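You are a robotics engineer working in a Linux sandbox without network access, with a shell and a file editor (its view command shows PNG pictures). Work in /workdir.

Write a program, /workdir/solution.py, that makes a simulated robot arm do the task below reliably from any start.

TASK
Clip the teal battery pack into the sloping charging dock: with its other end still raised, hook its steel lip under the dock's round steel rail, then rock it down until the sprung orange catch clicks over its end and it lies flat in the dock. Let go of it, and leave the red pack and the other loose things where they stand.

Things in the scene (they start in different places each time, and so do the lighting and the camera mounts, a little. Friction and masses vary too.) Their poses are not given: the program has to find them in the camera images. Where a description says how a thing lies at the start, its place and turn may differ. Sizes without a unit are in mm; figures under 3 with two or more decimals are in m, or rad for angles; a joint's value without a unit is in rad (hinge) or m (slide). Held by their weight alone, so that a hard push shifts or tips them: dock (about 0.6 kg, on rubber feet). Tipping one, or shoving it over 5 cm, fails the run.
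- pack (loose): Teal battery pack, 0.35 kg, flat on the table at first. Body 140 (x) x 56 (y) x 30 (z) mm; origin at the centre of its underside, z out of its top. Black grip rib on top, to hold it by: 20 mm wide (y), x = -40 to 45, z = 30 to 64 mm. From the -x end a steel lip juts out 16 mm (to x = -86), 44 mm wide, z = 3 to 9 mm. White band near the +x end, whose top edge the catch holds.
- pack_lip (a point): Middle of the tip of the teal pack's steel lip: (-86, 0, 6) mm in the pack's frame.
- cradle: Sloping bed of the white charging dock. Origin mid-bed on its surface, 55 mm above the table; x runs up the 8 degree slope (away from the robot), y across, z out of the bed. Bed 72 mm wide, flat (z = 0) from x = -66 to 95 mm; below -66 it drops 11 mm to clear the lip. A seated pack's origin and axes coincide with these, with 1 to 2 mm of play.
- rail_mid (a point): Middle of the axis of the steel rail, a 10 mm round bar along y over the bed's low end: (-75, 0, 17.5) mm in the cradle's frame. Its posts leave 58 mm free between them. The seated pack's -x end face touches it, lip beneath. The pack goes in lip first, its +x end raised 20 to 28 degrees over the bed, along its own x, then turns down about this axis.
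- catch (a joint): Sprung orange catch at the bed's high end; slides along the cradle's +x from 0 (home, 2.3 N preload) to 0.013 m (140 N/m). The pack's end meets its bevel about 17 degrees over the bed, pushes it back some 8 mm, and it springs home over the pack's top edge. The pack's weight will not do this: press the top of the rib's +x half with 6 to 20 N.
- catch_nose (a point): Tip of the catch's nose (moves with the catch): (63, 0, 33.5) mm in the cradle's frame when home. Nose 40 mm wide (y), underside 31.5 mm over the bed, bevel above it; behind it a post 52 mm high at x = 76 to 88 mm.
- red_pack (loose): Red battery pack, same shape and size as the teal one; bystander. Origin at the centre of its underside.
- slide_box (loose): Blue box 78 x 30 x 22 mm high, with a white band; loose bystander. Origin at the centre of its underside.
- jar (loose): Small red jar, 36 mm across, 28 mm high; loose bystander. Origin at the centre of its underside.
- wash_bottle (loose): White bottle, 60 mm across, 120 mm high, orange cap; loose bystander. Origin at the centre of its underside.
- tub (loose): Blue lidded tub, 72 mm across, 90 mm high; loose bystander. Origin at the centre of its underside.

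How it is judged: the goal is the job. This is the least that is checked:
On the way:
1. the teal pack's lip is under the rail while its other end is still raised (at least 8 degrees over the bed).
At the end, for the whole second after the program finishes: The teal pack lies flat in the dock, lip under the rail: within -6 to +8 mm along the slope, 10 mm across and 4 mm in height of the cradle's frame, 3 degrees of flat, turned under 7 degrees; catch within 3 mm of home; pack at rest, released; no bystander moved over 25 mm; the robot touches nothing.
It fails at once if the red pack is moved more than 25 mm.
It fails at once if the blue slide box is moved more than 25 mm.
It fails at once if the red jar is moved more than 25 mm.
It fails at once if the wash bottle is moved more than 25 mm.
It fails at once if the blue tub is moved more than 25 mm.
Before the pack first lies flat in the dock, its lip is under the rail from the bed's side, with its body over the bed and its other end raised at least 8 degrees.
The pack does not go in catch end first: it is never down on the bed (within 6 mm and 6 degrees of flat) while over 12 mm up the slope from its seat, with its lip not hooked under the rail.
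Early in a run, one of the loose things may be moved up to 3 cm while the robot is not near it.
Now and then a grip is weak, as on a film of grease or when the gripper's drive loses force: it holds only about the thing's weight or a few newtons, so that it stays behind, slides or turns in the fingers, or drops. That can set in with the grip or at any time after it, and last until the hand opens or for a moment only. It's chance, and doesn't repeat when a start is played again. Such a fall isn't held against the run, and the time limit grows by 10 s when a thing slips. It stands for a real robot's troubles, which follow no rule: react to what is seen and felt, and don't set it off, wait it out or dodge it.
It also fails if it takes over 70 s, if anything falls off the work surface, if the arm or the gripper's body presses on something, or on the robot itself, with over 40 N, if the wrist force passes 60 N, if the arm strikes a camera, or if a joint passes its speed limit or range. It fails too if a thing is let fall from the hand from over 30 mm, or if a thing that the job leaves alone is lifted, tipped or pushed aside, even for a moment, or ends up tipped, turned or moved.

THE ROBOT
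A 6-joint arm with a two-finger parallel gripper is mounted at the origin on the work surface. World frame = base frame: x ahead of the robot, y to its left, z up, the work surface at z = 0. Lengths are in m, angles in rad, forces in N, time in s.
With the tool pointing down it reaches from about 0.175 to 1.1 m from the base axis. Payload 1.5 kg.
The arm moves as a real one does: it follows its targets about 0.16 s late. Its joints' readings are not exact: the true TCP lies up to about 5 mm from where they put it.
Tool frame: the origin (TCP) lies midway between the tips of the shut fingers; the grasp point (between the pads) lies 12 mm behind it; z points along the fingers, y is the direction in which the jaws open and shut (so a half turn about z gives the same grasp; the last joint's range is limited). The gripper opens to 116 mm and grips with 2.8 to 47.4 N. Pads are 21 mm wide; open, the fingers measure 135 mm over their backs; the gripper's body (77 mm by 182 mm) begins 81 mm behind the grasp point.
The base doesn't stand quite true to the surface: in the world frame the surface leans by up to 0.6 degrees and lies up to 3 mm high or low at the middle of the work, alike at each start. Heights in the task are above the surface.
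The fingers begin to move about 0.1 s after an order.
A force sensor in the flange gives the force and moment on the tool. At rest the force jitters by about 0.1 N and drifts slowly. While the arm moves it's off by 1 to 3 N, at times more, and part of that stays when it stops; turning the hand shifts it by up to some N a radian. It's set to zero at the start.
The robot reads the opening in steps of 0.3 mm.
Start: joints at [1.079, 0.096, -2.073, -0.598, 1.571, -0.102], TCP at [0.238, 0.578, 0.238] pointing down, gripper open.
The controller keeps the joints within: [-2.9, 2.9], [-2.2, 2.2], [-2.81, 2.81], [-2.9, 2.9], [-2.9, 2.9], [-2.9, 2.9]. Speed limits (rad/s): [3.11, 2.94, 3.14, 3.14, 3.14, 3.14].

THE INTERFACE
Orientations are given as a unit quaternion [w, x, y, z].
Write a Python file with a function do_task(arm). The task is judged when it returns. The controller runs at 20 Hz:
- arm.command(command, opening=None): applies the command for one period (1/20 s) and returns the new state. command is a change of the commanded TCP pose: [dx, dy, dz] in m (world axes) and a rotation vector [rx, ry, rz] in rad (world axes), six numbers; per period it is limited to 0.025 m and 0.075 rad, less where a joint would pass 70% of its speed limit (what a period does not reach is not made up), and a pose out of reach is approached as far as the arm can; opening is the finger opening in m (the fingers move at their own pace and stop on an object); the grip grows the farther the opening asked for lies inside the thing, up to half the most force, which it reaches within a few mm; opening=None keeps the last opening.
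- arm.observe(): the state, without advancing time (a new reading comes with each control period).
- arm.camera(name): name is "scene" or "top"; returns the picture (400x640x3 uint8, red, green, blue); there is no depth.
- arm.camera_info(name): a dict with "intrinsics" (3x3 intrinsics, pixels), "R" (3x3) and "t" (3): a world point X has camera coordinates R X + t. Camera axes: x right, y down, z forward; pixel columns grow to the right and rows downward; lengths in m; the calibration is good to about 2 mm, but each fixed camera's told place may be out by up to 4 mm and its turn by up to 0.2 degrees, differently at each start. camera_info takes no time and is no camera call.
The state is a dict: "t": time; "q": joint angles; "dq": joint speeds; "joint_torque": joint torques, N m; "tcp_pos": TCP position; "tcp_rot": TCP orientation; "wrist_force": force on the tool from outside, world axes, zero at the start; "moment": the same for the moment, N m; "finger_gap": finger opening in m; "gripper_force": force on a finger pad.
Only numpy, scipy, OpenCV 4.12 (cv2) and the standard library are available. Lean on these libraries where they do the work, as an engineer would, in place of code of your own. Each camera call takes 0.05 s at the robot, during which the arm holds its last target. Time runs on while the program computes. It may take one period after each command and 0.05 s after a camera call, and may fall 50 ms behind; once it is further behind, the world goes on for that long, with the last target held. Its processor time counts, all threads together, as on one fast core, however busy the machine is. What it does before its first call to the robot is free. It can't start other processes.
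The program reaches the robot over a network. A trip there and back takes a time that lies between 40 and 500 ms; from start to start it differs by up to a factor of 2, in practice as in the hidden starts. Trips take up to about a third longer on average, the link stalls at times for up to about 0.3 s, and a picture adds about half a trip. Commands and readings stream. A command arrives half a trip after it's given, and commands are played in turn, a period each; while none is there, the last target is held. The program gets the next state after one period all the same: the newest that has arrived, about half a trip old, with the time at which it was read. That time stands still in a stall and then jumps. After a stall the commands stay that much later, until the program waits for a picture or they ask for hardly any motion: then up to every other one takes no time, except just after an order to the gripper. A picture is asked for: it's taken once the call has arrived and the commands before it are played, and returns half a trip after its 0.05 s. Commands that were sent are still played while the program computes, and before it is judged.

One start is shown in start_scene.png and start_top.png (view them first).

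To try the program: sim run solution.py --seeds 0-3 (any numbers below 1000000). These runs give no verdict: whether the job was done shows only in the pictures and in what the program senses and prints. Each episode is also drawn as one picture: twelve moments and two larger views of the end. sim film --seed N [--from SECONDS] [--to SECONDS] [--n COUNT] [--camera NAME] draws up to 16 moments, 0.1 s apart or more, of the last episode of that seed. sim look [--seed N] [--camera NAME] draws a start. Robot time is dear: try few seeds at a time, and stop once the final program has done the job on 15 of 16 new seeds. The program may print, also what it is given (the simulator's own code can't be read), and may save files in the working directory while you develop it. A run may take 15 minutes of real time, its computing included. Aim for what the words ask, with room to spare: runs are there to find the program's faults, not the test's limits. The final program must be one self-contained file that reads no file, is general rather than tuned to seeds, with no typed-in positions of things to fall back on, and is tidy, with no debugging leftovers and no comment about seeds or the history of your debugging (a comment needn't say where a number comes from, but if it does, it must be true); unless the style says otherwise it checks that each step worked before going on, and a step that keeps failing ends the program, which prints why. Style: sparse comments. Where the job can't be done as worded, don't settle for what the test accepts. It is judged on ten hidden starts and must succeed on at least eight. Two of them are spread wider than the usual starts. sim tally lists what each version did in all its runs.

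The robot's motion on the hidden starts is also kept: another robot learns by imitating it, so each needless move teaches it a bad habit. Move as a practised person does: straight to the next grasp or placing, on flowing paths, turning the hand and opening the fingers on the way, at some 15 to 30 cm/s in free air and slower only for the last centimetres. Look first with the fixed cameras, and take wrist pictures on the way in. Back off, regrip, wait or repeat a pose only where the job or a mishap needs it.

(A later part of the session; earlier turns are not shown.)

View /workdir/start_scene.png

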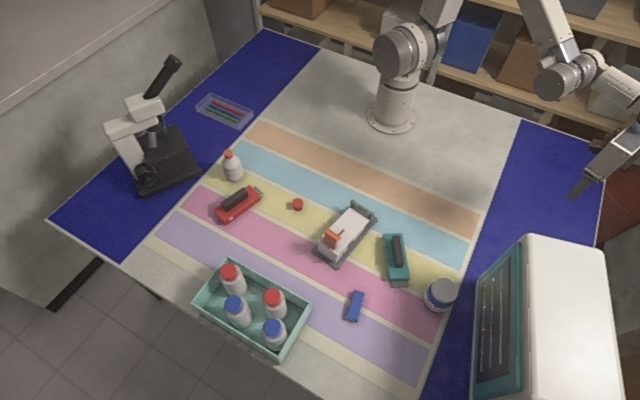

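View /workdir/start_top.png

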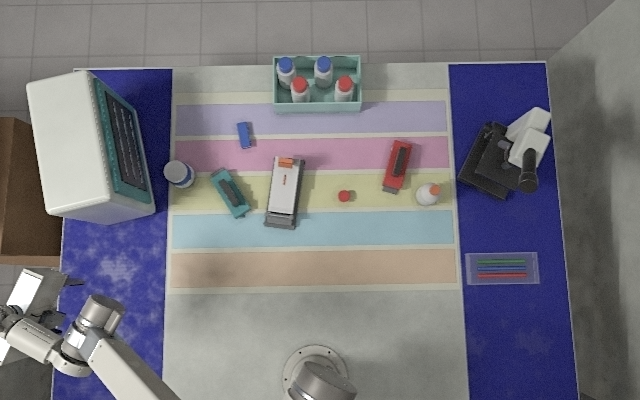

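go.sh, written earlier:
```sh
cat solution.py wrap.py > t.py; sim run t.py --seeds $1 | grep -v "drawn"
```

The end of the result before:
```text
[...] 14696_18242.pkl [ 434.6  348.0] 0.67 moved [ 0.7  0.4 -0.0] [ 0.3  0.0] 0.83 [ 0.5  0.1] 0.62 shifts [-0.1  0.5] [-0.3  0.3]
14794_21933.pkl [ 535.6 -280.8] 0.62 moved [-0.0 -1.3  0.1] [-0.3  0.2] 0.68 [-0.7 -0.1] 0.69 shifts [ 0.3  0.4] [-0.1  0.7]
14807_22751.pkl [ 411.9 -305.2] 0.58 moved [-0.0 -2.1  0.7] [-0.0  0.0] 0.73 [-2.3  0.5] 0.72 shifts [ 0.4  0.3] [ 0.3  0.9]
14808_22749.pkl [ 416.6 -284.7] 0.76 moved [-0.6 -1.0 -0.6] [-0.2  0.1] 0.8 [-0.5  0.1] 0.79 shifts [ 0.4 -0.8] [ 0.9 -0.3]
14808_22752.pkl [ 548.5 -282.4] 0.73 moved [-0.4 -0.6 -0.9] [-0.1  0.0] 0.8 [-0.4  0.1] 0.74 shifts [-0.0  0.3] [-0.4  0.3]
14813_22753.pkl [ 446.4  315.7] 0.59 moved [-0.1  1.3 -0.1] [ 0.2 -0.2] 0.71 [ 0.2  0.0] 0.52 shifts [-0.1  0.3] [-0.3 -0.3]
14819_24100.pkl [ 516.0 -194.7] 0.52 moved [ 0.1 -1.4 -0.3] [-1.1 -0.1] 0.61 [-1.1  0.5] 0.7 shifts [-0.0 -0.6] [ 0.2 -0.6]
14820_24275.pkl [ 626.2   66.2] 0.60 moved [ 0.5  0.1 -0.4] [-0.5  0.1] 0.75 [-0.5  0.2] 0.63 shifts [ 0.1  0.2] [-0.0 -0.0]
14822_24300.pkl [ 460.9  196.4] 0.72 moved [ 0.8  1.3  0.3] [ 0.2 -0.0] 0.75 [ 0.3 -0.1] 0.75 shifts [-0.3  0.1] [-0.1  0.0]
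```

```bash
cd /workdir && cat -n solution.py
```

```bash
cd /workdir && cat wrap.py go.sh ed.py lg.py rk.py pk.py hs.py; ls logs
```

```text
     1	"""Clip the teal battery pack into the charging dock.
     2	
     3	Box models of the pack and the dock are fitted to edges in the two fixed cameras. The held pack is
     4	measured against the dock just before it goes in, which cancels the errors of the arm and the cameras;
     5	the rail and the bed are then found by feel.
     6	"""
     7	import itertools
     8	from collections import deque, namedtuple
     9	
    10	import cv2
    11	import numpy as np
    12	from numpy.linalg import inv, norm
    13	from scipy.interpolate import BSpline
    14	from scipy.spatial.transform import Rotation
    15	
    16	MM = 1e-3
    17	DEG = np.pi / 180
    18	UP = np.array([0, 0, 1.0])
    19	PERIOD = 0.05
    20	CAMERAS = ("top", "scene")
    21	
    22	
    23	class Mishap(Exception):
    24	    """A step did not work; the job is taken up again from what the cameras show."""
    25	
    26	
    27	# ---------------------------------------------------------------- geometry
    28	
    29	def pose(pos=(0, 0, 0), rotvec=(0, 0, 0)):
    30	    T = np.eye(4)
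    31	    T[:3, :3] = cv2.Rodrigues(np.array(rotvec, float))[0]
    32	    T[:3, 3] = pos
    33	    return T
    34	
    35	
    36	def rotvec_of(T):
    37	    return Rotation.from_matrix(T[:3, :3]).as_rotvec()
    38	
    39	
    40	def apply(T, points):
    41	    return np.asarray(points) @ T[:3, :3].T + T[:3, 3]
    42	
    43	
    44	def heading(T):
    45	    return np.arctan2(T[1, 0], T[0, 0])
    46	
    47	
    48	def pitch(T):
    49	    return np.arcsin(T[2, 0])
    50	
    51	
    52	def wrap(angle):
    53	    return (angle + np.pi) % (2 * np.pi) - np.pi
    54	
    55	
    56	def ease(s):
    57	    s = np.clip(s, 0, 1)
    58	    return s * s * (3 - 2 * s)
    59	
    60	
    61	def box(x, y, z):
    62	    return np.array(list(itertools.product(x, y, z)), float) * MM
    63	
    64	
    65	def same_place(A, B, distance, angle):
    66	    return norm(A[:3, 3] - B[:3, 3]) < distance and norm(rotvec_of(inv(A) @ B)) < angle
    67	
    68	
    69	# A convex part whose outline shows as a fall of `cue` from its inside to its outside.
    70	Part = namedtuple("Part", "corners cue hidden_by radius", defaults=((), 0.0))
    71	
    72	BODY = box((-68, 68), (-26, 26), (2, 28))
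    73	RIB = box((-39, 44), (-9, 9), (30, 63))
    74	LIP = box((-86, -70), (-22, 22), (3, 9))
    75	PACK_COLOUR = [Part(BODY, "teal", (RIB,), 2 * MM), Part(RIB, "not teal", (), 1 * MM)]
    76	PACK = [Part(BODY, "body", (RIB,), 2 * MM), Part(RIB, "rib", (), 1 * MM),
    77	        Part(box((-69.3, 69.3), (-27.3, 27.3), (0.7, 29.3)), "crease", (RIB,))]
    78	PACK_AND_LIP = PACK + [Part(LIP, "steel", (BODY,))]
    79	
    80	# The dock's frame lies on the table, under the cradle's origin.
    81	CRADLE = pose((0, 0, 55 * MM), (0, -8 * DEG, 0))
    82	RAIL_AXIS = np.array([-75, 0, 17.5]) * MM
    83	BED = apply(CRADLE, box((-66, 95), (-36, 36), (0,)))
    84	MARK = apply(CRADLE, box((14, 45), (-2.5, 2.5), (1,)))
    85	RAIL = apply(CRADLE, box((-79, -73), (-42, 42), (14, 21)))
    86	POST = apply(CRADLE, box((76, 88), (-20, 20), (0, 52)))
    87	NOSE = apply(CRADLE, box((63, 76), (-20, 20), (31.5, 40)))
    88	CATCH = np.vstack([POST, NOSE])
    89	PLINTH = np.vstack([BED, BED * (1, 1, 0) + 8 * MM * UP])
    90	BASE = box((-108, 108), (-46, 46), (2, 10))
    91	CATCH_POST = Part(POST, "orange", (NOSE,))
    92	DOCK = [Part(BED, "bright", (CATCH, RAIL)), Part(MARK, "dark", (CATCH,)),
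    93	        Part(BASE, "dark", (PLINTH, CATCH, RAIL)), CATCH_POST]
    94	
    95	
    96	def hooked(tilt, back=0.0, above=0.0):
    97	    """The pack in the cradle's frame: turned up about the rail, drawn back along its own x, and raised."""
    98	    return pose(RAIL_AXIS + above * UP, (0, -tilt, 0)) @ pose((back, 0, 0) - RAIL_AXIS)
    99	
   100	
   101	def is_hooked(pack_in_cradle):
   102	    x, y, z = apply(inv(pack_in_cradle), RAIL_AXIS) - RAIL_AXIS
   103	    return (-8 * MM < x < 5 * MM and abs(y) < 10 * MM and abs(z) < 7 * MM
   104	            and abs(heading(pack_in_cradle)) < 7 * DEG and pack_in_cradle[2, 2] > 0.8)
   105	
   106	
   107	# ---------------------------------------------------------------- vision
   108	
   109	Fit = namedtuple("Fit", "T score shifts")
   110	ON_TABLE = np.array([30 * MM, 30 * MM, 0.5 * MM, 0.004, 0.004, 0.3])
   111	GRIPPED = np.array([6 * MM, 6 * MM, 6 * MM, 0.004, 0.006, 0.015])
   112	SLIPPED = np.array([6 * MM, 6 * MM, 6 * MM, 0.006, 0.1, 0.015])
   113	IN_DOCK = np.array([5 * MM, 6 * MM, 1 * MM, 0.006, 0.01, 0.05])
   114	ALONG_X = np.array([8 * MM, 0.5 * MM, 0.5 * MM, 0.001, 0.001, 0.001])
   115	ANYHOW = np.array([20 * MM, 20 * MM, 20 * MM, 0.3, 0.3, 0.3])
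   116	FOUND, WELL_FOUND, CLEARLY_FOUND = 0.36, 0.48, 0.58
   117	
   118	
   119	class View:
   120	    """One picture. `shift` corrects the calibration, in pixels; `screens` are solids that may hide things."""
   121	
   122	    def __init__(self, image, info, shift, screens=()):
   123	        self.K, self.R, self.t = (np.asarray(info[k], float) for k in ("intrinsics", "R", "t"))
   124	        self.centre = -self.R.T @ self.t
   125	        self.shift, self.screens = shift, list(screens)
   126	        coarse = image[::8, ::8].reshape(-1, 3) + 1.0
   127	        cast = np.median(coarse / coarse[:, 1:2], 0)
   128	        self.rgb = r, g, b = [channel / np.float32(k) for channel, k in zip(cv2.split(image), cast)]
   129	        grey = 0.3 * r + 0.6 * g + 0.1 * b
   130	        self.teal = teal = 30 * np.clip((g - r - np.maximum(b - g, 0)) / (g + r + 10) / 0.15 - 0.1, 0, 1)
   131	        colour = cv2.max(r, cv2.max(g, b)) - cv2.min(r, cv2.min(g, b))
   132	        cues = {"teal": (teal, 0), "not teal": (-teal, 0), "steel": (-colour, 0.4), "body": (g - r, 0.6), "rib": (0.3 * (r - g) - grey, 0), "crease": (0 * grey, 0.7),
   133	                "orange": (r - 0.5 * (g + b), 0), "bright": (grey, 0), "dark": (-grey, 0)}
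   134	        self.cues = {name: (cv2.merge([signed, grey]), any_step) for name, (signed, any_step) in cues.items()}
   135	
   136	    def project(self, points):
   137	        p = (points @ self.R.T + self.t) @ self.K.T
   138	        return p[..., :2] / p[..., 2:] + self.shift
   139	
   140	    def on_plane(self, uv, z):
   141	        rays = np.c_[uv - self.shift, np.ones(len(uv))] @ inv(self.K).T @ self.R
   142	        return self.centre + rays * (z - self.centre[2]) / rays[:, 2:]
   143	
   144	    def fall(self, cue, inside, outside, how=cv2.INTER_CUBIC):
   145	        """How much of an edge of this kind lies between two sets of pixels."""
   146	        image, any_step = self.cues[cue]
   147	        a, b = (cv2.remap(image, uv.astype(np.float32), None, how, borderMode=cv2.BORDER_REPLICATE)
   148	                for uv in (inside, outside))
   149	        return a[..., 0] - b[..., 0] + any_step * abs(a[..., 1] - b[..., 1])
   150	
   151	    def hull(self, corners):
   152	        return cv2.convexHull(self.project(corners).astype(np.float32), returnPoints=False)[:, 0]
   153	
   154	    def normals(self, first, second):
   155	        along = self.project(second) - self.project(first)
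   156	        length = norm(along, axis=1) + 1e-9
   157	        return along[:, ::-1] * (1, -1) / length[:, None], length
   158	
   159	    def outline(self, part, T, screens=()):
   160	        """Visible points of a part's outline: in the world, in the picture, and their normals there."""
   161	        corners = apply(T, part.corners)
   162	        if part.cue == "crease":
   163	            sight = apply(inv(T), self.centre) - part.corners.mean(0)
   164	            first = np.full(3, (sight > 0) @ (4, 2, 1))
   165	            second = first ^ (4, 2, 1)
   166	        else:
   167	            first = self.hull(corners)
   168	            second = np.roll(first, -1)
   169	        normal, length = self.normals(corners[first], corners[second])
   170	        count = (length / 2).astype(int)
   171	        edge = np.repeat(np.arange(len(first)), count)
   172	        share = np.concatenate([(np.arange(n) + 1) / (n + 1) for n in count])[:, None]
   173	        points = corners[first[edge]] * (1 - share) + corners[second[edge]] * share
   174	        normal = normal[edge]
   175	        uv = self.project(points) + normal * part.radius * self.K[0, 0] / (self.R[2] @ corners[0] + self.t[2])
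   176	        seen = np.ones(len(uv), bool)
   177	        for solid in [apply(T, c) for c in part.hidden_by] + self.screens + list(screens):
   178	            rim = solid[self.hull(solid)]
   179	            outward, _ = self.normals(rim, np.roll(rim, -1, 0))
   180	            seen &= (uv @ outward.T - (self.project(rim) * outward).sum(1)).max(1) > 1.2
   181	        return points[seen], uv[seen], normal[seen]
   182	
   183	    def edges(self, cue, uv, normal, reach):
   184	        """Offset along each normal, in pixels, to the steepest fall of the cue, and its strength."""
   185	        steps = np.arange(-reach - 0.25, reach + 0.26, 0.25)
   186	        normal = normal[:, None]
   187	        line, side = uv[:, None] + steps[:, None] * normal, 0.6 * normal[..., ::-1] * (1, -1)
   188	        fall = sum(self.fall(cue, at - normal / 2, at + normal / 2) for at in (line - side, line + side)) / 2
   189	        peak = (fall[:, 1:-1] >= fall[:, :-2]) & (fall[:, 1:-1] >= fall[:, 2:])
   190	        merit = np.where(peak, fall[:, 1:-1], 0) * np.exp(-0.5 * (steps[1:-1] / reach) ** 2)
   191	        rows, k = np.arange(len(uv)), merit.argmax(1) + 1
   192	        a, b, c = fall[rows, k - 1], fall[rows, k], fall[rows, k + 1]
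   193	        offset = steps[k] + 0.25 * np.clip(0.5 * (a - c) / np.minimum(a - 2 * b + c, -1e-6), -1, 1)
   194	        return offset, np.where(merit.max(1) > 0, np.clip((b - 4) / 14, 0, 1), 0)
   195	
   196	    def falls(self, part, T, moves, screens=()):
   197	        """The edges that a part's outline meets: a row of points for each move of the part."""
   198	        _, uv, normal = self.outline(part, T, screens)
   199	        if not len(uv):
   200	            return np.zeros((len(moves), 0))
   201	        at = uv + (self.project(T[:3, 3] + moves) - self.project(T[:3, 3]))[:, None]
   202	        across = normal * (1.6 if "teal" in part.cue else 0.7)
   203	        return np.clip(self.fall(part.cue, at - across, at + across, cv2.INTER_LINEAR), 0, 30)
   204	
   205	    def patches(self, mask, z, least, most):
   206	        """The mask's patches within the arm's reach and of the right area, as points at height z."""
   207	        _, labels, stats, centres = cv2.connectedComponentsWithStats(mask.astype(np.uint8))
   208	        for k in np.flatnonzero(stats[1:, cv2.CC_STAT_AREA] > 12) + 1:
   209	            a, b, c = self.on_plane(centres[k] + np.array([(0, 0), (1, 0), (0, 1)]), z)
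   210	            area = stats[k, cv2.CC_STAT_AREA] * abs(np.cross(b - a, c - a)[2])
   211	            if least < area < most and a[0] > 0.1 and 0.2 < norm(a[:2]) < 1.0:
   212	                yield self.on_plane(np.argwhere(labels == k)[:, ::-1], z)
   213	
   214	
   215	def fit(views, parts, T0, spread, shift_spread=1e-3, screens=(), reaches=(2.5, 1.5, 1.25, 1)):
   216	    """Robust fit of a model's outlines. `spread` is the doubt about T0 along and about the model's axes,
   217	    `shift_spread` the doubt about each view's shift. The score is the share of the outline that is found."""
   218	    prior = np.diag(np.r_[spread, np.full(2 * len(views), shift_spread)] ** -2.0)
   219	    shifts = np.array([view.shift for view in views])
   220	    x, score = np.zeros(len(prior)), 0.0
   221	    for reach in reaches:
   222	        T = T0 @ pose(x[:3], x[3:6])
   223	        found = []
   224	        for (i, view), part in itertools.product(enumerate(views), parts):
   225	            points, uv, normal = view.outline(part, T, screens)
   226	            if len(points):
   227	                own = slice(6 + 2 * i, 8 + 2 * i)
   228	                moved = view.project(points + MM * np.eye(3)[:, None]) - view.project(points)
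   229	                gradient = (moved * normal).sum(2).T / MM
   230	                J = np.zeros((len(points), len(x)))
   231	                J[:, :3] = gradient @ T0[:3, :3]
   232	                J[:, 3:6] = np.cross(points - T[:3, 3], gradient) @ T[:3, :3]
   233	                J[:, own] = normal
   234	                found.append((J, *view.edges(part.cue, uv + x[own], normal, reach)))
   235	        if not found:
   236	            break
   237	        J, offset, strength = (np.concatenate(column) for column in zip(*found))
   238	        step = np.zeros(len(x))
   239	        for scale in (reach, 0.5 * reach, 0.3 * reach):
   240	            weight = 2 * strength / (1 + ((offset - J @ step) / scale) ** 2) ** 2
   241	            step = np.linalg.solve(J.T @ (J * weight[:, None]) + prior, J.T @ (weight * offset) - prior @ x)
   242	        x += step
   243	        score = strength @ np.exp(-0.5 * ((offset - J @ step) / 0.6) ** 2) / max(len(offset), 30)
   244	    return Fit(T0 @ pose(x[:3], x[3:6]), score, shifts + x[6:].reshape(-1, 2))
   245	
   246	
   247	def best(fits):
   248	    return max(fits, key=lambda f: f.score, default=Fit(None, 0.0, None))
   249	
   250	
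   251	def grid(*spans, step=3 * MM):
   252	    axes = [np.arange(-round(span / step), round(span / step) + 1) * step for span in spans]
   253	    return np.stack(np.meshgrid(*axes), -1).reshape(-1, 3)
   254	
   255	
   256	def scan(views, parts, guesses, moves, keep=1, screens=()):
   257	    """Coarse search: the guesses whose outlines meet the most edges, each at the best of the moves."""
   258	    ranked = []
   259	    for T in guesses:
   260	        falls = np.concatenate([view.falls(part, T, moves, screens) for view in views for part in parts], 1)
   261	        total = falls.sum(1) / max(falls.shape[1], 30)
   262	        ranked.append((total.max(), pose(moves[total.argmax()]) @ T))
   263	    return [T for _, T in sorted(ranked, key=lambda entry: -entry[0])[:keep]]
   264	
   265	
   266	def nudged(views, parts, T, screens=()):
   267	    """About where a thing on the table is, which may have been moved since it was seen at T."""
   268	    guesses = [T @ pose(rotvec=turn * DEG * UP) for turn in (0, -6, 6, -12, 12)]
   269	    return scan(views, parts, guesses, grid(36 * MM, 36 * MM, 0), 1, screens)[0]
   270	
   271	
   272	def find_dock(views):
   273	    top = views[0]
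   274	    r, g, b = top.rgb
   275	    catch = CATCH.mean(0)
   276	    guesses = [pose(patch.mean(0), yaw * DEG * UP) @ pose(-catch)
   277	               for least in (1.22, 1.4)
   278	               for patch in top.patches((r > least * g) & (g > 1.1 * b) & (r > 60), catch[2], 3e-4, 4e-3)
   279	               for yaw in range(-56, 57, 7)]
   280	    starts = scan([top], DOCK[:2], guesses, grid(9 * MM, 9 * MM, 0), 3)
   281	    return best(fit(views, DOCK, T, ON_TABLE, 1.2, reaches=(4, 3, 2, 1.5, 1.5)) for T in starts)
< truncated lines 282-601 >
... def relocate(self, views, near):
   602	        """Find the pack after a mishap, drawing the arm out of the way if need be."""
   603	        robot = self.robot
   604	        seen = find_fallen_pack(views, near, self.cradle)
   605	        print("relocate", seen.score) #DBG
   606	        if seen.score < WELL_FOUND:
   607	            aside = pose(robot.target[:3, 3], heading(robot.target) * UP) @ pose(rotvec=(np.pi, 0, 0))
   608	            aside[:3, 3] = *(near[:2] * max(1 - 0.22 / norm(near[:2]), 0.3 / norm(near[:2]))), 0.22
   609	            robot.move(aside)
   610	            robot.wait(0.15)
   611	            seen = find_fallen_pack(robot.look(), near, self.cradle)
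   612	        if seen.score < FOUND:
   613	            raise Mishap("the teal pack is not to be seen")
   614	        self.pack = seen.T
   615	        robot.arm.note("fallen", seen.T, seen.score) #DBG
   616	        print("found", seen.T[:3,3]*1e3, rotvec_of(seen.T)/DEG, seen.score, (inv(self.cradle)@seen.T)[:3,3]*1e3, rotvec_of(inv(self.cradle)@seen.T)/DEG) #DBG
   617	
   618	    # -------- fetching
   619	
   620	    def grasp_pose(self, grip):
   621	        """The hand on the rib, and how far it is turned off it to keep the last joint in range."""
   622	        hand = self.pack @ grip
   623	        skew = wrist_angle(hand) - np.clip(wrist_angle(hand), -WRIST_LIMIT, WRIST_LIMIT)
   624	        return hand @ pose(rotvec=-skew * UP), skew
   625	
   626	    def choose_grip(self):
   627	        def cost(grip):
   628	            hand, skew = self.grasp_pose(grip)
   629	            now, pick = wrist_angle(self.robot.target), wrist_angle(hand)
   630	            place = [wrist_angle(self.cradle @ T @ grip) for T in (HOVER, np.eye(4))]
   631	            if max(np.abs(place)) > WRIST_LIMIT - 0.06 or abs(place[0] - place[1]) > np.pi:
   632	                return np.inf
   633	            return abs(pick - now) + abs(place[0] - pick) + 100 * abs(skew)
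   634	        self.grip = min(GRIPS, key=cost)
   635	
   636	    def approach(self):
   637	        """Swing in on the robot's side of the things, to where the scene camera still sees the pack,
   638	        and check that neither it nor the dock has been moved meanwhile."""
   639	        robot = self.robot
   640	        self.choose_grip()
   641	        lookout, _ = self.grasp_pose(self.grip)
   642	        lookout[:2, 3] *= 1 - 0.06 / norm(lookout[:2, 3])
   643	        lookout[2, 3] = CLEAR + 5 * MM
   644	        start = robot.target[:3, 3]
   645	        via = start + np.clip(lookout[:3, 3] - start, (-0.03, -0.35, 0), (0.03, 0.35, 0))
   646	        robot.arm.mark("approach") #DBG
   647	        robot.move(lookout, via=[via], opening=OPEN)
   648	        for _ in range(6):
   649	            views = robot.look(["scene"])
   650	            seen = fit_pack(views, nudged(views, PACK_COLOUR + PACK, self.pack), ON_TABLE)
   651	            print("pack", (inv(self.pack)@seen.T)[:3,3]*1e3, "%.1f %.2f" % (rotvec_of(inv(self.pack)@seen.T)[2]/DEG, seen.score)) #DBG
   652	            if seen.score < FOUND:
   653	                raise Mishap("the pack is no longer where it was seen")
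   654	            if same_place(seen.T, self.pack, 4 * MM, 2.5 * DEG):
   655	                self.follow_dock(views)
   656	                return
   657	            self.pack = seen.T
   658	        raise Mishap("the pack keeps moving")
   659	
   660	    def grasp(self):
   661	        robot = self.robot
   662	        robot.arm.mark("grasp") #DBG
   663	        hand, skew = self.grasp_pose(self.grip)
   664	        print("skew %.1f q6 %.2f" % (skew/DEG, wrist_angle(hand))) #DBG
   665	        height = max(0.07, (CLEAR - hand[2, 3]) / -hand[2, 2])
   666	        via = [apply(hand, -k * height * UP) for k in (1, 0.2)]
   667	        poses = robot.path(hand, via=via, landing=0.05, straight=(0, 0.05))
   668	        robot.tare()
   669	        if robot.run(poses[:-4], lambda: norm(robot.force()) > 15, OPEN):
   670	            raise Mishap("the fingers met something on the way down")
   671	        robot.run(poses[-4:], opening=0.0)
   672	        robot.arm.mark("close") #DBG
   673	        if abs(skew) > 1.5 * DEG:
   674	            self.square_up(hand, skew)
   675	        if not robot.wait(1.5, lambda: self.firm() and robot.state["finger_gap"] < 22 * MM):
   676	            raise Mishap("no firm grip on the rib")
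   677	        short = apply(inv(hand), robot.hand()[:3, 3])
   678	        self.grip = self.grip @ pose(short * (1, 0, 1))
   679	        self.picked = hand
   680	
   681	    def square_up(self, hand, skew):
   682	        """Turn a pack that lies beyond the last joint's range into it, and grip it squarely."""
   683	        robot = self.robot
   684	        if not robot.wait(1.5, lambda: robot.state["gripper_force"] > 10):
   685	            raise Mishap("no firm grip on the rib")
   686	        wedged = np.sign(skew) * max(robot.state["finger_gap"] - RIB_WIDTH, 0) / PAD_WIDTH
   687	        print("wedged", wedged / DEG, robot.state["finger_gap"]) #DBG
   688	        if abs(wedged) > 1.5 * DEG:
   689	            robot.move(hand @ pose(rotvec=-wedged * UP), via=[hand[:3, 3] + 8 * MM * UP], spin=0.6)
   690	            robot.wait(0.25, opening=28 * MM)
   691	            robot.move(hand)
   692	            robot.wait(0.45, opening=0.0)
   693	
   694	    def carry(self):
   695	        robot = self.robot
   696	        robot.arm.mark("carry") #DBG
   697	        start, goal = robot.target[:3, 3], self.hand_for(HOVER)
   698	        if same_place(self.pack, self.cradle @ hooked(TILT), 0.04, 30 * DEG):
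   699	            via = [start + 0.02 * self.pack[:3, 0] + 4 * MM * UP, goal[:3, 3] + 0.02 * UP]
   700	            poses = robot.path(goal, via=via, speed=0.06, straight=(0.01, 0))
   701	        else:
   702	            up, over = np.r_[start[:2], max(CLEAR + 0.035, start[2] + 0.06)], np.r_[goal[:2, 3], CLEAR + 0.065]
   703	            bend = (over - up) * min(0.4, 0.14 / norm(over - up))
   704	            poses = robot.path(goal, via=[up, up + bend, over - bend, over], landing=0.06, straight=(0.08, 0.025))
   705	        if robot.run(poses, self.lost):
   706	            robot.brake()
   707	            raise Mishap("the pack slipped out of the fingers")
   708	
   709	    # -------- clipping in
   710	
   711	    def align(self):
   712	        """Measure the held pack against the dock, and take the hand's place from it."""
   713	        robot = self.robot
   714	        robot.arm.mark("align") #DBG
   715	        for _ in range(3):
   716	            robot.wait(0.15)
   717	            views = robot.look()
   718	            if not self.firm():
   719	                raise Mishap("the grip has gone weak")
   720	            hand = robot.hand()
   721	            seen, slipped = find_held_pack(views, hand, self.grip)
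   722	            if seen.score < FOUND:
   723	                raise Mishap("the pack is not to be seen in the fingers")
   724	            self.follow_dock(views, solids(seen.T))
   725	            robot.arm.note("hover", seen.T, hand, self.cradle) #DBG
   726	            error = apply(seen.T, self.grip[:3, 3]) - hand[:3, 3]
   727	            print("held", error*1e3, rotvec_of(self.grip@inv(hand)@seen.T)/DEG, "%.2f lag" % seen.score, (hand-robot.target)[:3,3]*1e3, "q6 %.2f %.2f" % (robot.state["q"][5], wrist_angle(hand))) #DBG
   728	            robot.correct(arm_share(error, self.picked, hand, slipped))
   729	            print('offset', robot.offset*1e3) #DBG
   730	            self.picked = hand
   731	            self.grip = inv(seen.T) @ robot.hand()
   732	            robot.tare()
   733	            if same_place(seen.T, self.cradle @ HOVER, 25 * MM, 5 * DEG):
   734	                return
   735	            robot.move(self.hand_for(HOVER), speed=0.1, spin=0.7)
   736	        raise Mishap("the pack keeps turning in the fingers")
   737	
   738	    def hook(self):
   739	        """Slide the lip under the rail until the pack's end face is felt to touch it."""
   740	        robot = self.robot
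   741	        robot.arm.mark("hook") #DBG
   742	        robot.precise = True
   743	        slanted = self.cradle[:3, :3] @ hooked(TILT)[:3, :3]
   744	
   745	        def at(back):
   746	            return self.hand_for(hooked(TILT, back * MM))
   747	
   748	        def slant():
   749	            along, _, up = robot.force() @ slanted
   750	            return np.arctan2(up, along)
   751	
   752	        back = np.clip((apply(self.held_pack(), RAIL_AXIS) - RAIL_AXIS)[0] / MM, 20, 45)
   753	        via = [at(back)[:3, 3], at(back - 14)[:3, 3]]
   754	        for _ in range(4):
   755	            poses = robot.path(at(3), via=via, speed=0.045, landing=0.008, straight=(0, 0.02))[:-2]
   756	            if not robot.creep(poses + [at(k) for k in np.arange(2.7, -9, -0.3)], lambda: robot.bumped() or self.lost()):
   757	                raise Mishap("the rail was not felt")
   758	            if self.lost():
   759	                raise Mishap("the pack slipped out of the fingers")
   760	            gap, _, above = RAIL_AXIS - apply(inv(self.held_pack()), RAIL_AXIS)
   761	            print("touch %.1f %.1f" % (gap*1e3, above*1e3), robot.force() @ slanted, "%.0f" % (slant()/DEG)) #DBG
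   762	            if gap < 7 * MM and slant() > 18 * DEG:
   763	                robot.wait(0.3)
   764	                print("  again", robot.force() @ slanted, "%.0f" % (slant()/DEG)) #DBG
   765	            on_bed = slant() > 30 * DEG
   766	            if gap < 7 * MM and not on_bed:
   767	                robot.correct(-gap * slanted[:, 0])
   768	                return
   769	            # Too low if the bed pushes up; otherwise too high, with the lip's tip against the rail.
   770	            height = -max(3.5 * MM, 0.4 * gap) if on_bed else 5 * MM
   771	            robot.correct((height - above) * slanted[:, 2] + max(4 * MM - gap, 0) * slanted[:, 0])
   772	            robot.move(at(max(gap / MM, 4) + 2), speed=0.05)
   773	            robot.wait(0.7, lambda: norm(robot.force()) < 1.5)
   774	            robot.wait(0.1)
   775	            robot.recent.extend([robot.state] * 7)
   776	            via = []
   777	        raise Mishap("the lip does not go under the rail")
   778	
   779	    def rock(self, tilt):
   780	        """Turn the pack down about the rail, and press it on to the bed."""
   781	        robot = self.robot
   782	        robot.arm.mark("rock") #DBG
   783	        robot.precise = True
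   784	        play = np.array([0.5, 0, 0.5]) * MM
   785	        start = inv(self.hand_for(hooked(tilt))) @ robot.target
   786	        steps = 14 + round(24 * tilt / TILT)
   787	        give = np.zeros(3)
   788	        for k in range(1, steps + 1):
   789	            felt = self.felt()
   790	            if norm(felt) > (14 if pitch(self.held_pack()) > 15 * DEG else 25):
   791	                raise Mishap("the pack jammed on its way down")
   792	            drift = apply(self.held_pack(), RAIL_AXIS) - RAIL_AXIS - play
   793	            give += 0.02 * MM * (felt - np.clip(felt, (-5, -4, -3), (4, 4, PRESS))) - 0.04 * drift * (k > 12)
   794	            robot.touching = k > 7
   795	            eased = ease(k / 4)
   796	            pack = pose(give + eased * play) @ hooked(tilt - (tilt + 0.3 * DEG) * ease(k / steps))
   797	            robot.step(self.hand_for(pack) @ pose((1 - eased) * start[:3, 3], (1 - eased) * rotvec_of(start)))
   798	            if k % 3 == 0: robot.arm.note("rock", k, pitch(self.held_pack())/DEG, (drift+play)*1e3, give*1e3, felt) #DBG
   799	        robot.arm.mark("press") #DBG
   800	        for k in range(110):
   801	            short = PRESS - self.felt()[2]
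   802	            if short < 0 and (k > 8 or pitch(self.held_pack()) < 0.5 * DEG):
   803	                print("pressed", k, self.felt(), self.held_pack()[:3,3]*1e3, "%.1f" % (pitch(self.held_pack())/DEG)) #DBG
   804	                return
   805	            down = 0 if short < 0 or robot.stalled() else min(0.07 + 0.018 * short, 0.25) * MM
   806	            robot.step(pose(self.cradle[:3, :3] @ (-0.5 * down, 0, -down)) @ robot.target)
   807	        raise Mishap("the bed was not felt under the pack")
   808	
   809	    def set_down(self):
   810	        """Lower a held pack until something bears it."""
   811	        robot = self.robot
   812	        if not robot.wait(0.3, lambda: norm(robot.force()) > 3):
   813	            lower = [pose(-k * 0.5 * MM * UP) @ robot.target for k in range(100)]
   814	            robot.creep(lower, lambda: robot.bumped() or self.lost())
   815	
   816	    def let_go(self):
   817	        robot = self.robot
   818	        robot.arm.mark("release") #DBG
   819	        robot.precise = robot.touching = False
   820	        robot.move(robot.target @ pose(-1.5 * MM * UP), opening=RELEASE)
   821	        robot.wait(1.0, lambda: robot.state["finger_gap"] > 23 * MM, RELEASE)
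   822	        above = robot.target @ pose(-np.clip(CLEAR + 0.04 - robot.target[2, 3], 0.05, 0.15) * UP)
   823	        clear = above.copy()
   824	        clear[:2, 3] *= 1 - 0.04 / norm(above[:2, 3])
   825	        robot.move(clear, via=[above[:3, 3]], speed=0.2)
   826	        robot.wait(0.1)
   827	
   828	    def attempt(self, first):
   829	        if self.pack[2, 2] < 0.7:
   830	            raise Mishap("the pack has fallen over")
   831	        if first:
   832	            self.approach()
   833	        else:
   834	            self.choose_grip()
   835	        self.grasp()
   836	        in_cradle = inv(self.cradle) @ self.pack
   837	        if is_hooked(in_cradle):
   838	            self.rock(max(pitch(in_cradle), 0))
   839	            return
   840	        self.carry()
   841	        try:
   842	            self.align()
   843	            self.hook()
   844	        except Mishap:
   845	            if not self.lost():
   846	                self.set_down()
   847	            raise
   848	        self.rock(TILT)
   849	
   850	
   851	def do_task(arm):
   852	    job = Job(arm)
   853	    try:
   854	        job.survey()
   855	        for attempt in range(TRIES):
   856	            try:
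   857	                job.attempt(first=attempt == 0)
   858	                pressed = True
   859	            except Mishap as mishap:
   860	                pressed = False
   861	                print(f"Attempt {attempt + 1}: {mishap}.")
   862	            near = job.robot.hand()[:3, 3]
   863	            job.let_go()
   864	            views = job.robot.look()
   865	            job.follow_dock(views, solids(job.cradle))
   866	            if is_latched(views, job.dock, pressed):
   867	                print("The pack is latched in the dock.")
   868	                return
   869	            job.relocate(views, near)
   870	        print(f"Stopped: the pack is still not latched after {TRIES} attempts.")
   871	    except Mishap as mishap:
   872	        print(f"Stopped: {mishap}.")
```

```text


_task = do_task
def do_task(arm):
    import pickle, os, time, traceback
    class A:
        def __init__(s): s.log=[]; s.pics=[]; s.marks=[]; s.notes=[]; s.last=arm.observe()
        def command(s,c,opening=None):
            s.last=arm.command(c,opening); s.log.append((np.array(c),opening,s.last)); return s.last
        def observe(s): return arm.observe()
        def camera(s,n):
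            im=arm.camera(n); s.pics.append((n,im,arm.camera_info(n),arm.observe(),len(s.log))); return im
        def camera_info(s,n): return arm.camera_info(n)
        def mark(s,m): s.marks.append((len(s.log),m))
        def note(s,*a): s.notes.append(a)
    np.set_printoptions(precision=2,suppress=True,linewidth=200)
    a=A()
    try: _task(a)
    except Exception: print(traceback.format_exc())
    os.makedirs("logs",exist_ok=True)
    n=f"logs/{int(time.time())%100000}_{os.getpid()}.pkl"
    pickle.dump((a.log,a.pics,a.marks,a.notes),open(n,"wb")); print(n)
cat solution.py wrap.py > t.py; sim run t.py --seeds $1 | grep -v "drawn"
s=open("solution.py").read()
def rep(a,b):
    global s
    assert s.count(a)==1,(s.count(a),a)
    s=s.replace(a,b)
def between(a,b,new):
    global s
    i=s.index(a); j=s.index(b,i); s=s[:i]+new+s[j:]
def save(): open("solution.py","w").write(s)
import sys,pickle
from vis import *
np.set_printoptions(precision=1,suppress=True,linewidth=200,floatmode="fixed",sign=" ")
log,pics,marks,notes=pickle.load(open(sys.argv[1],"rb"))
m=dict(marks); a=int(sys.argv[2]) if len(sys.argv)>2 else 0; b=int(sys.argv[3]) if len(sys.argv)>3 else 9999; st=int(sys.argv[4]) if len(sys.argv)>4 else 1
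print(marks)
C=[n for n in notes if n[0]=="hover"]; C=C[-1][3] if C else np.eye(4)
p=log[0][2]["tcp_pos"].copy()
for i,(c,o,s) in enumerate(log):
    p+=c[:3]
    if i in m and a<=i<b: print("--",m[i])
    if a<=i<b and i%st==0:
        w,x,y,z=s["tcp_rot"];Rr=C[:3,:3].T@Rotation.from_quat([x,y,z,w]).as_matrix()
        print(i,"%.2f"%s["t"],"cmd",apply(inv(C),p)*1e3,"tcp",apply(inv(C),s["tcp_pos"])*1e3,"%.1f"%np.degrees(np.arcsin(Rr[0,2])),"F",s["wrist_force"]@C[:3,:3],"M",10*s["moment"]@C[:3,:3],"%.1f %.1f"%(s["finger_gap"]*1e3,s["gripper_force"]))
import pickle,sys,numpy as np
np.set_printoptions(precision=1,suppress=True,linewidth=200,floatmode="fixed",sign=" ")
for f in sys.argv[1:]:
    log,pics,marks,notes=pickle.load(open(f,"rb")); print(f,marks)
    for n in notes:
        if n[0]=="rock": print(n[1],"%.1f"%n[2],"piv",n[3],"give",n[4],"F",n[5])
import pickle,sys,numpy as np
for f in sys.argv[1:]:
    log,pics,marks,notes=pickle.load(open(f,"rb")); F=np.array([s["wrist_force"] for _,_,s in log]); m=marks+[(len(log),"")]
    print(f," ".join("%s:%d/%.0f"%(n,a,np.linalg.norm(F[a:b]-F[a],axis=1).max()) for (a,n),(b,_) in zip(m,m[1:]) if b>a))
import hv,glob,pickle,time,sys
from solution import *
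np.set_printoptions(precision=1,suppress=True,linewidth=200,floatmode="fixed",sign=" ")
for f in sorted(glob.glob("logs/146[6-9]*")+glob.glob("logs/14[78]*")):
    log,V,marks,notes=hv.load(f)
    if not any(m=="align" for _,m in marks): continue
    k=[i for i,m in marks if m=="align"][0]; W=[v for v in V if v.k>=k][:2]
    _,P,hand,C=[n for n in notes if n[0]=="hover"][0]
    a=fit_pack(W,P,GRIPPED,reaches=(1.5,1.25,1)); out=[]
    for v in W:
        ax=[v.R[0],v.R[1]]; g=grid(.009,.009,0,step=.001); mv=g[:,:1]*ax[0]+g[:,1:2]*ax[1]
        T,=scan([v],PACK_COLOUR+PACK,[P],mv); b=fit([v],PACK,T,np.array([1e-4]*3+[.004,.006,.01]),2.,reaches=(1.5,1.25,1))
        out.append((v.project(b.T[:3,3])+b.shifts[0]-v.shift-v.project(P[:3,3]),round(b.score,2)))
    print(f[5:],C[:2,3]*1e3,"%.2f"%a.score,"moved",(W[1].hand-W[0].hand)[:3,3]*1e3,*out[0],*out[1],"shifts",W[0].shift,W[1].shift)
13538_3175.pkl
13621_6065.pkl
13819_6833.pkl
13822_6834.pkl
13926_8497.pkl
14256_9299.pkl
14257_9304.pkl
14259_9297.pkl
14262_9307.pkl
14475_13129.pkl
14566_13736.pkl
14566_13739.pkl
14567_13737.pkl
14571_13733.pkl
14678_17172.pkl
14682_18119.pkl
14691_18117.pkl
14692_18118.pkl
14693_18114.pkl
14696_18242.pkl
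14794_21933.pkl
14807_22751.pkl
14808_22749.pkl
14808_22752.pkl
14813_22753.pkl
14819_24100.pkl
14820_24275.pkl
14822_24300.pkl
```

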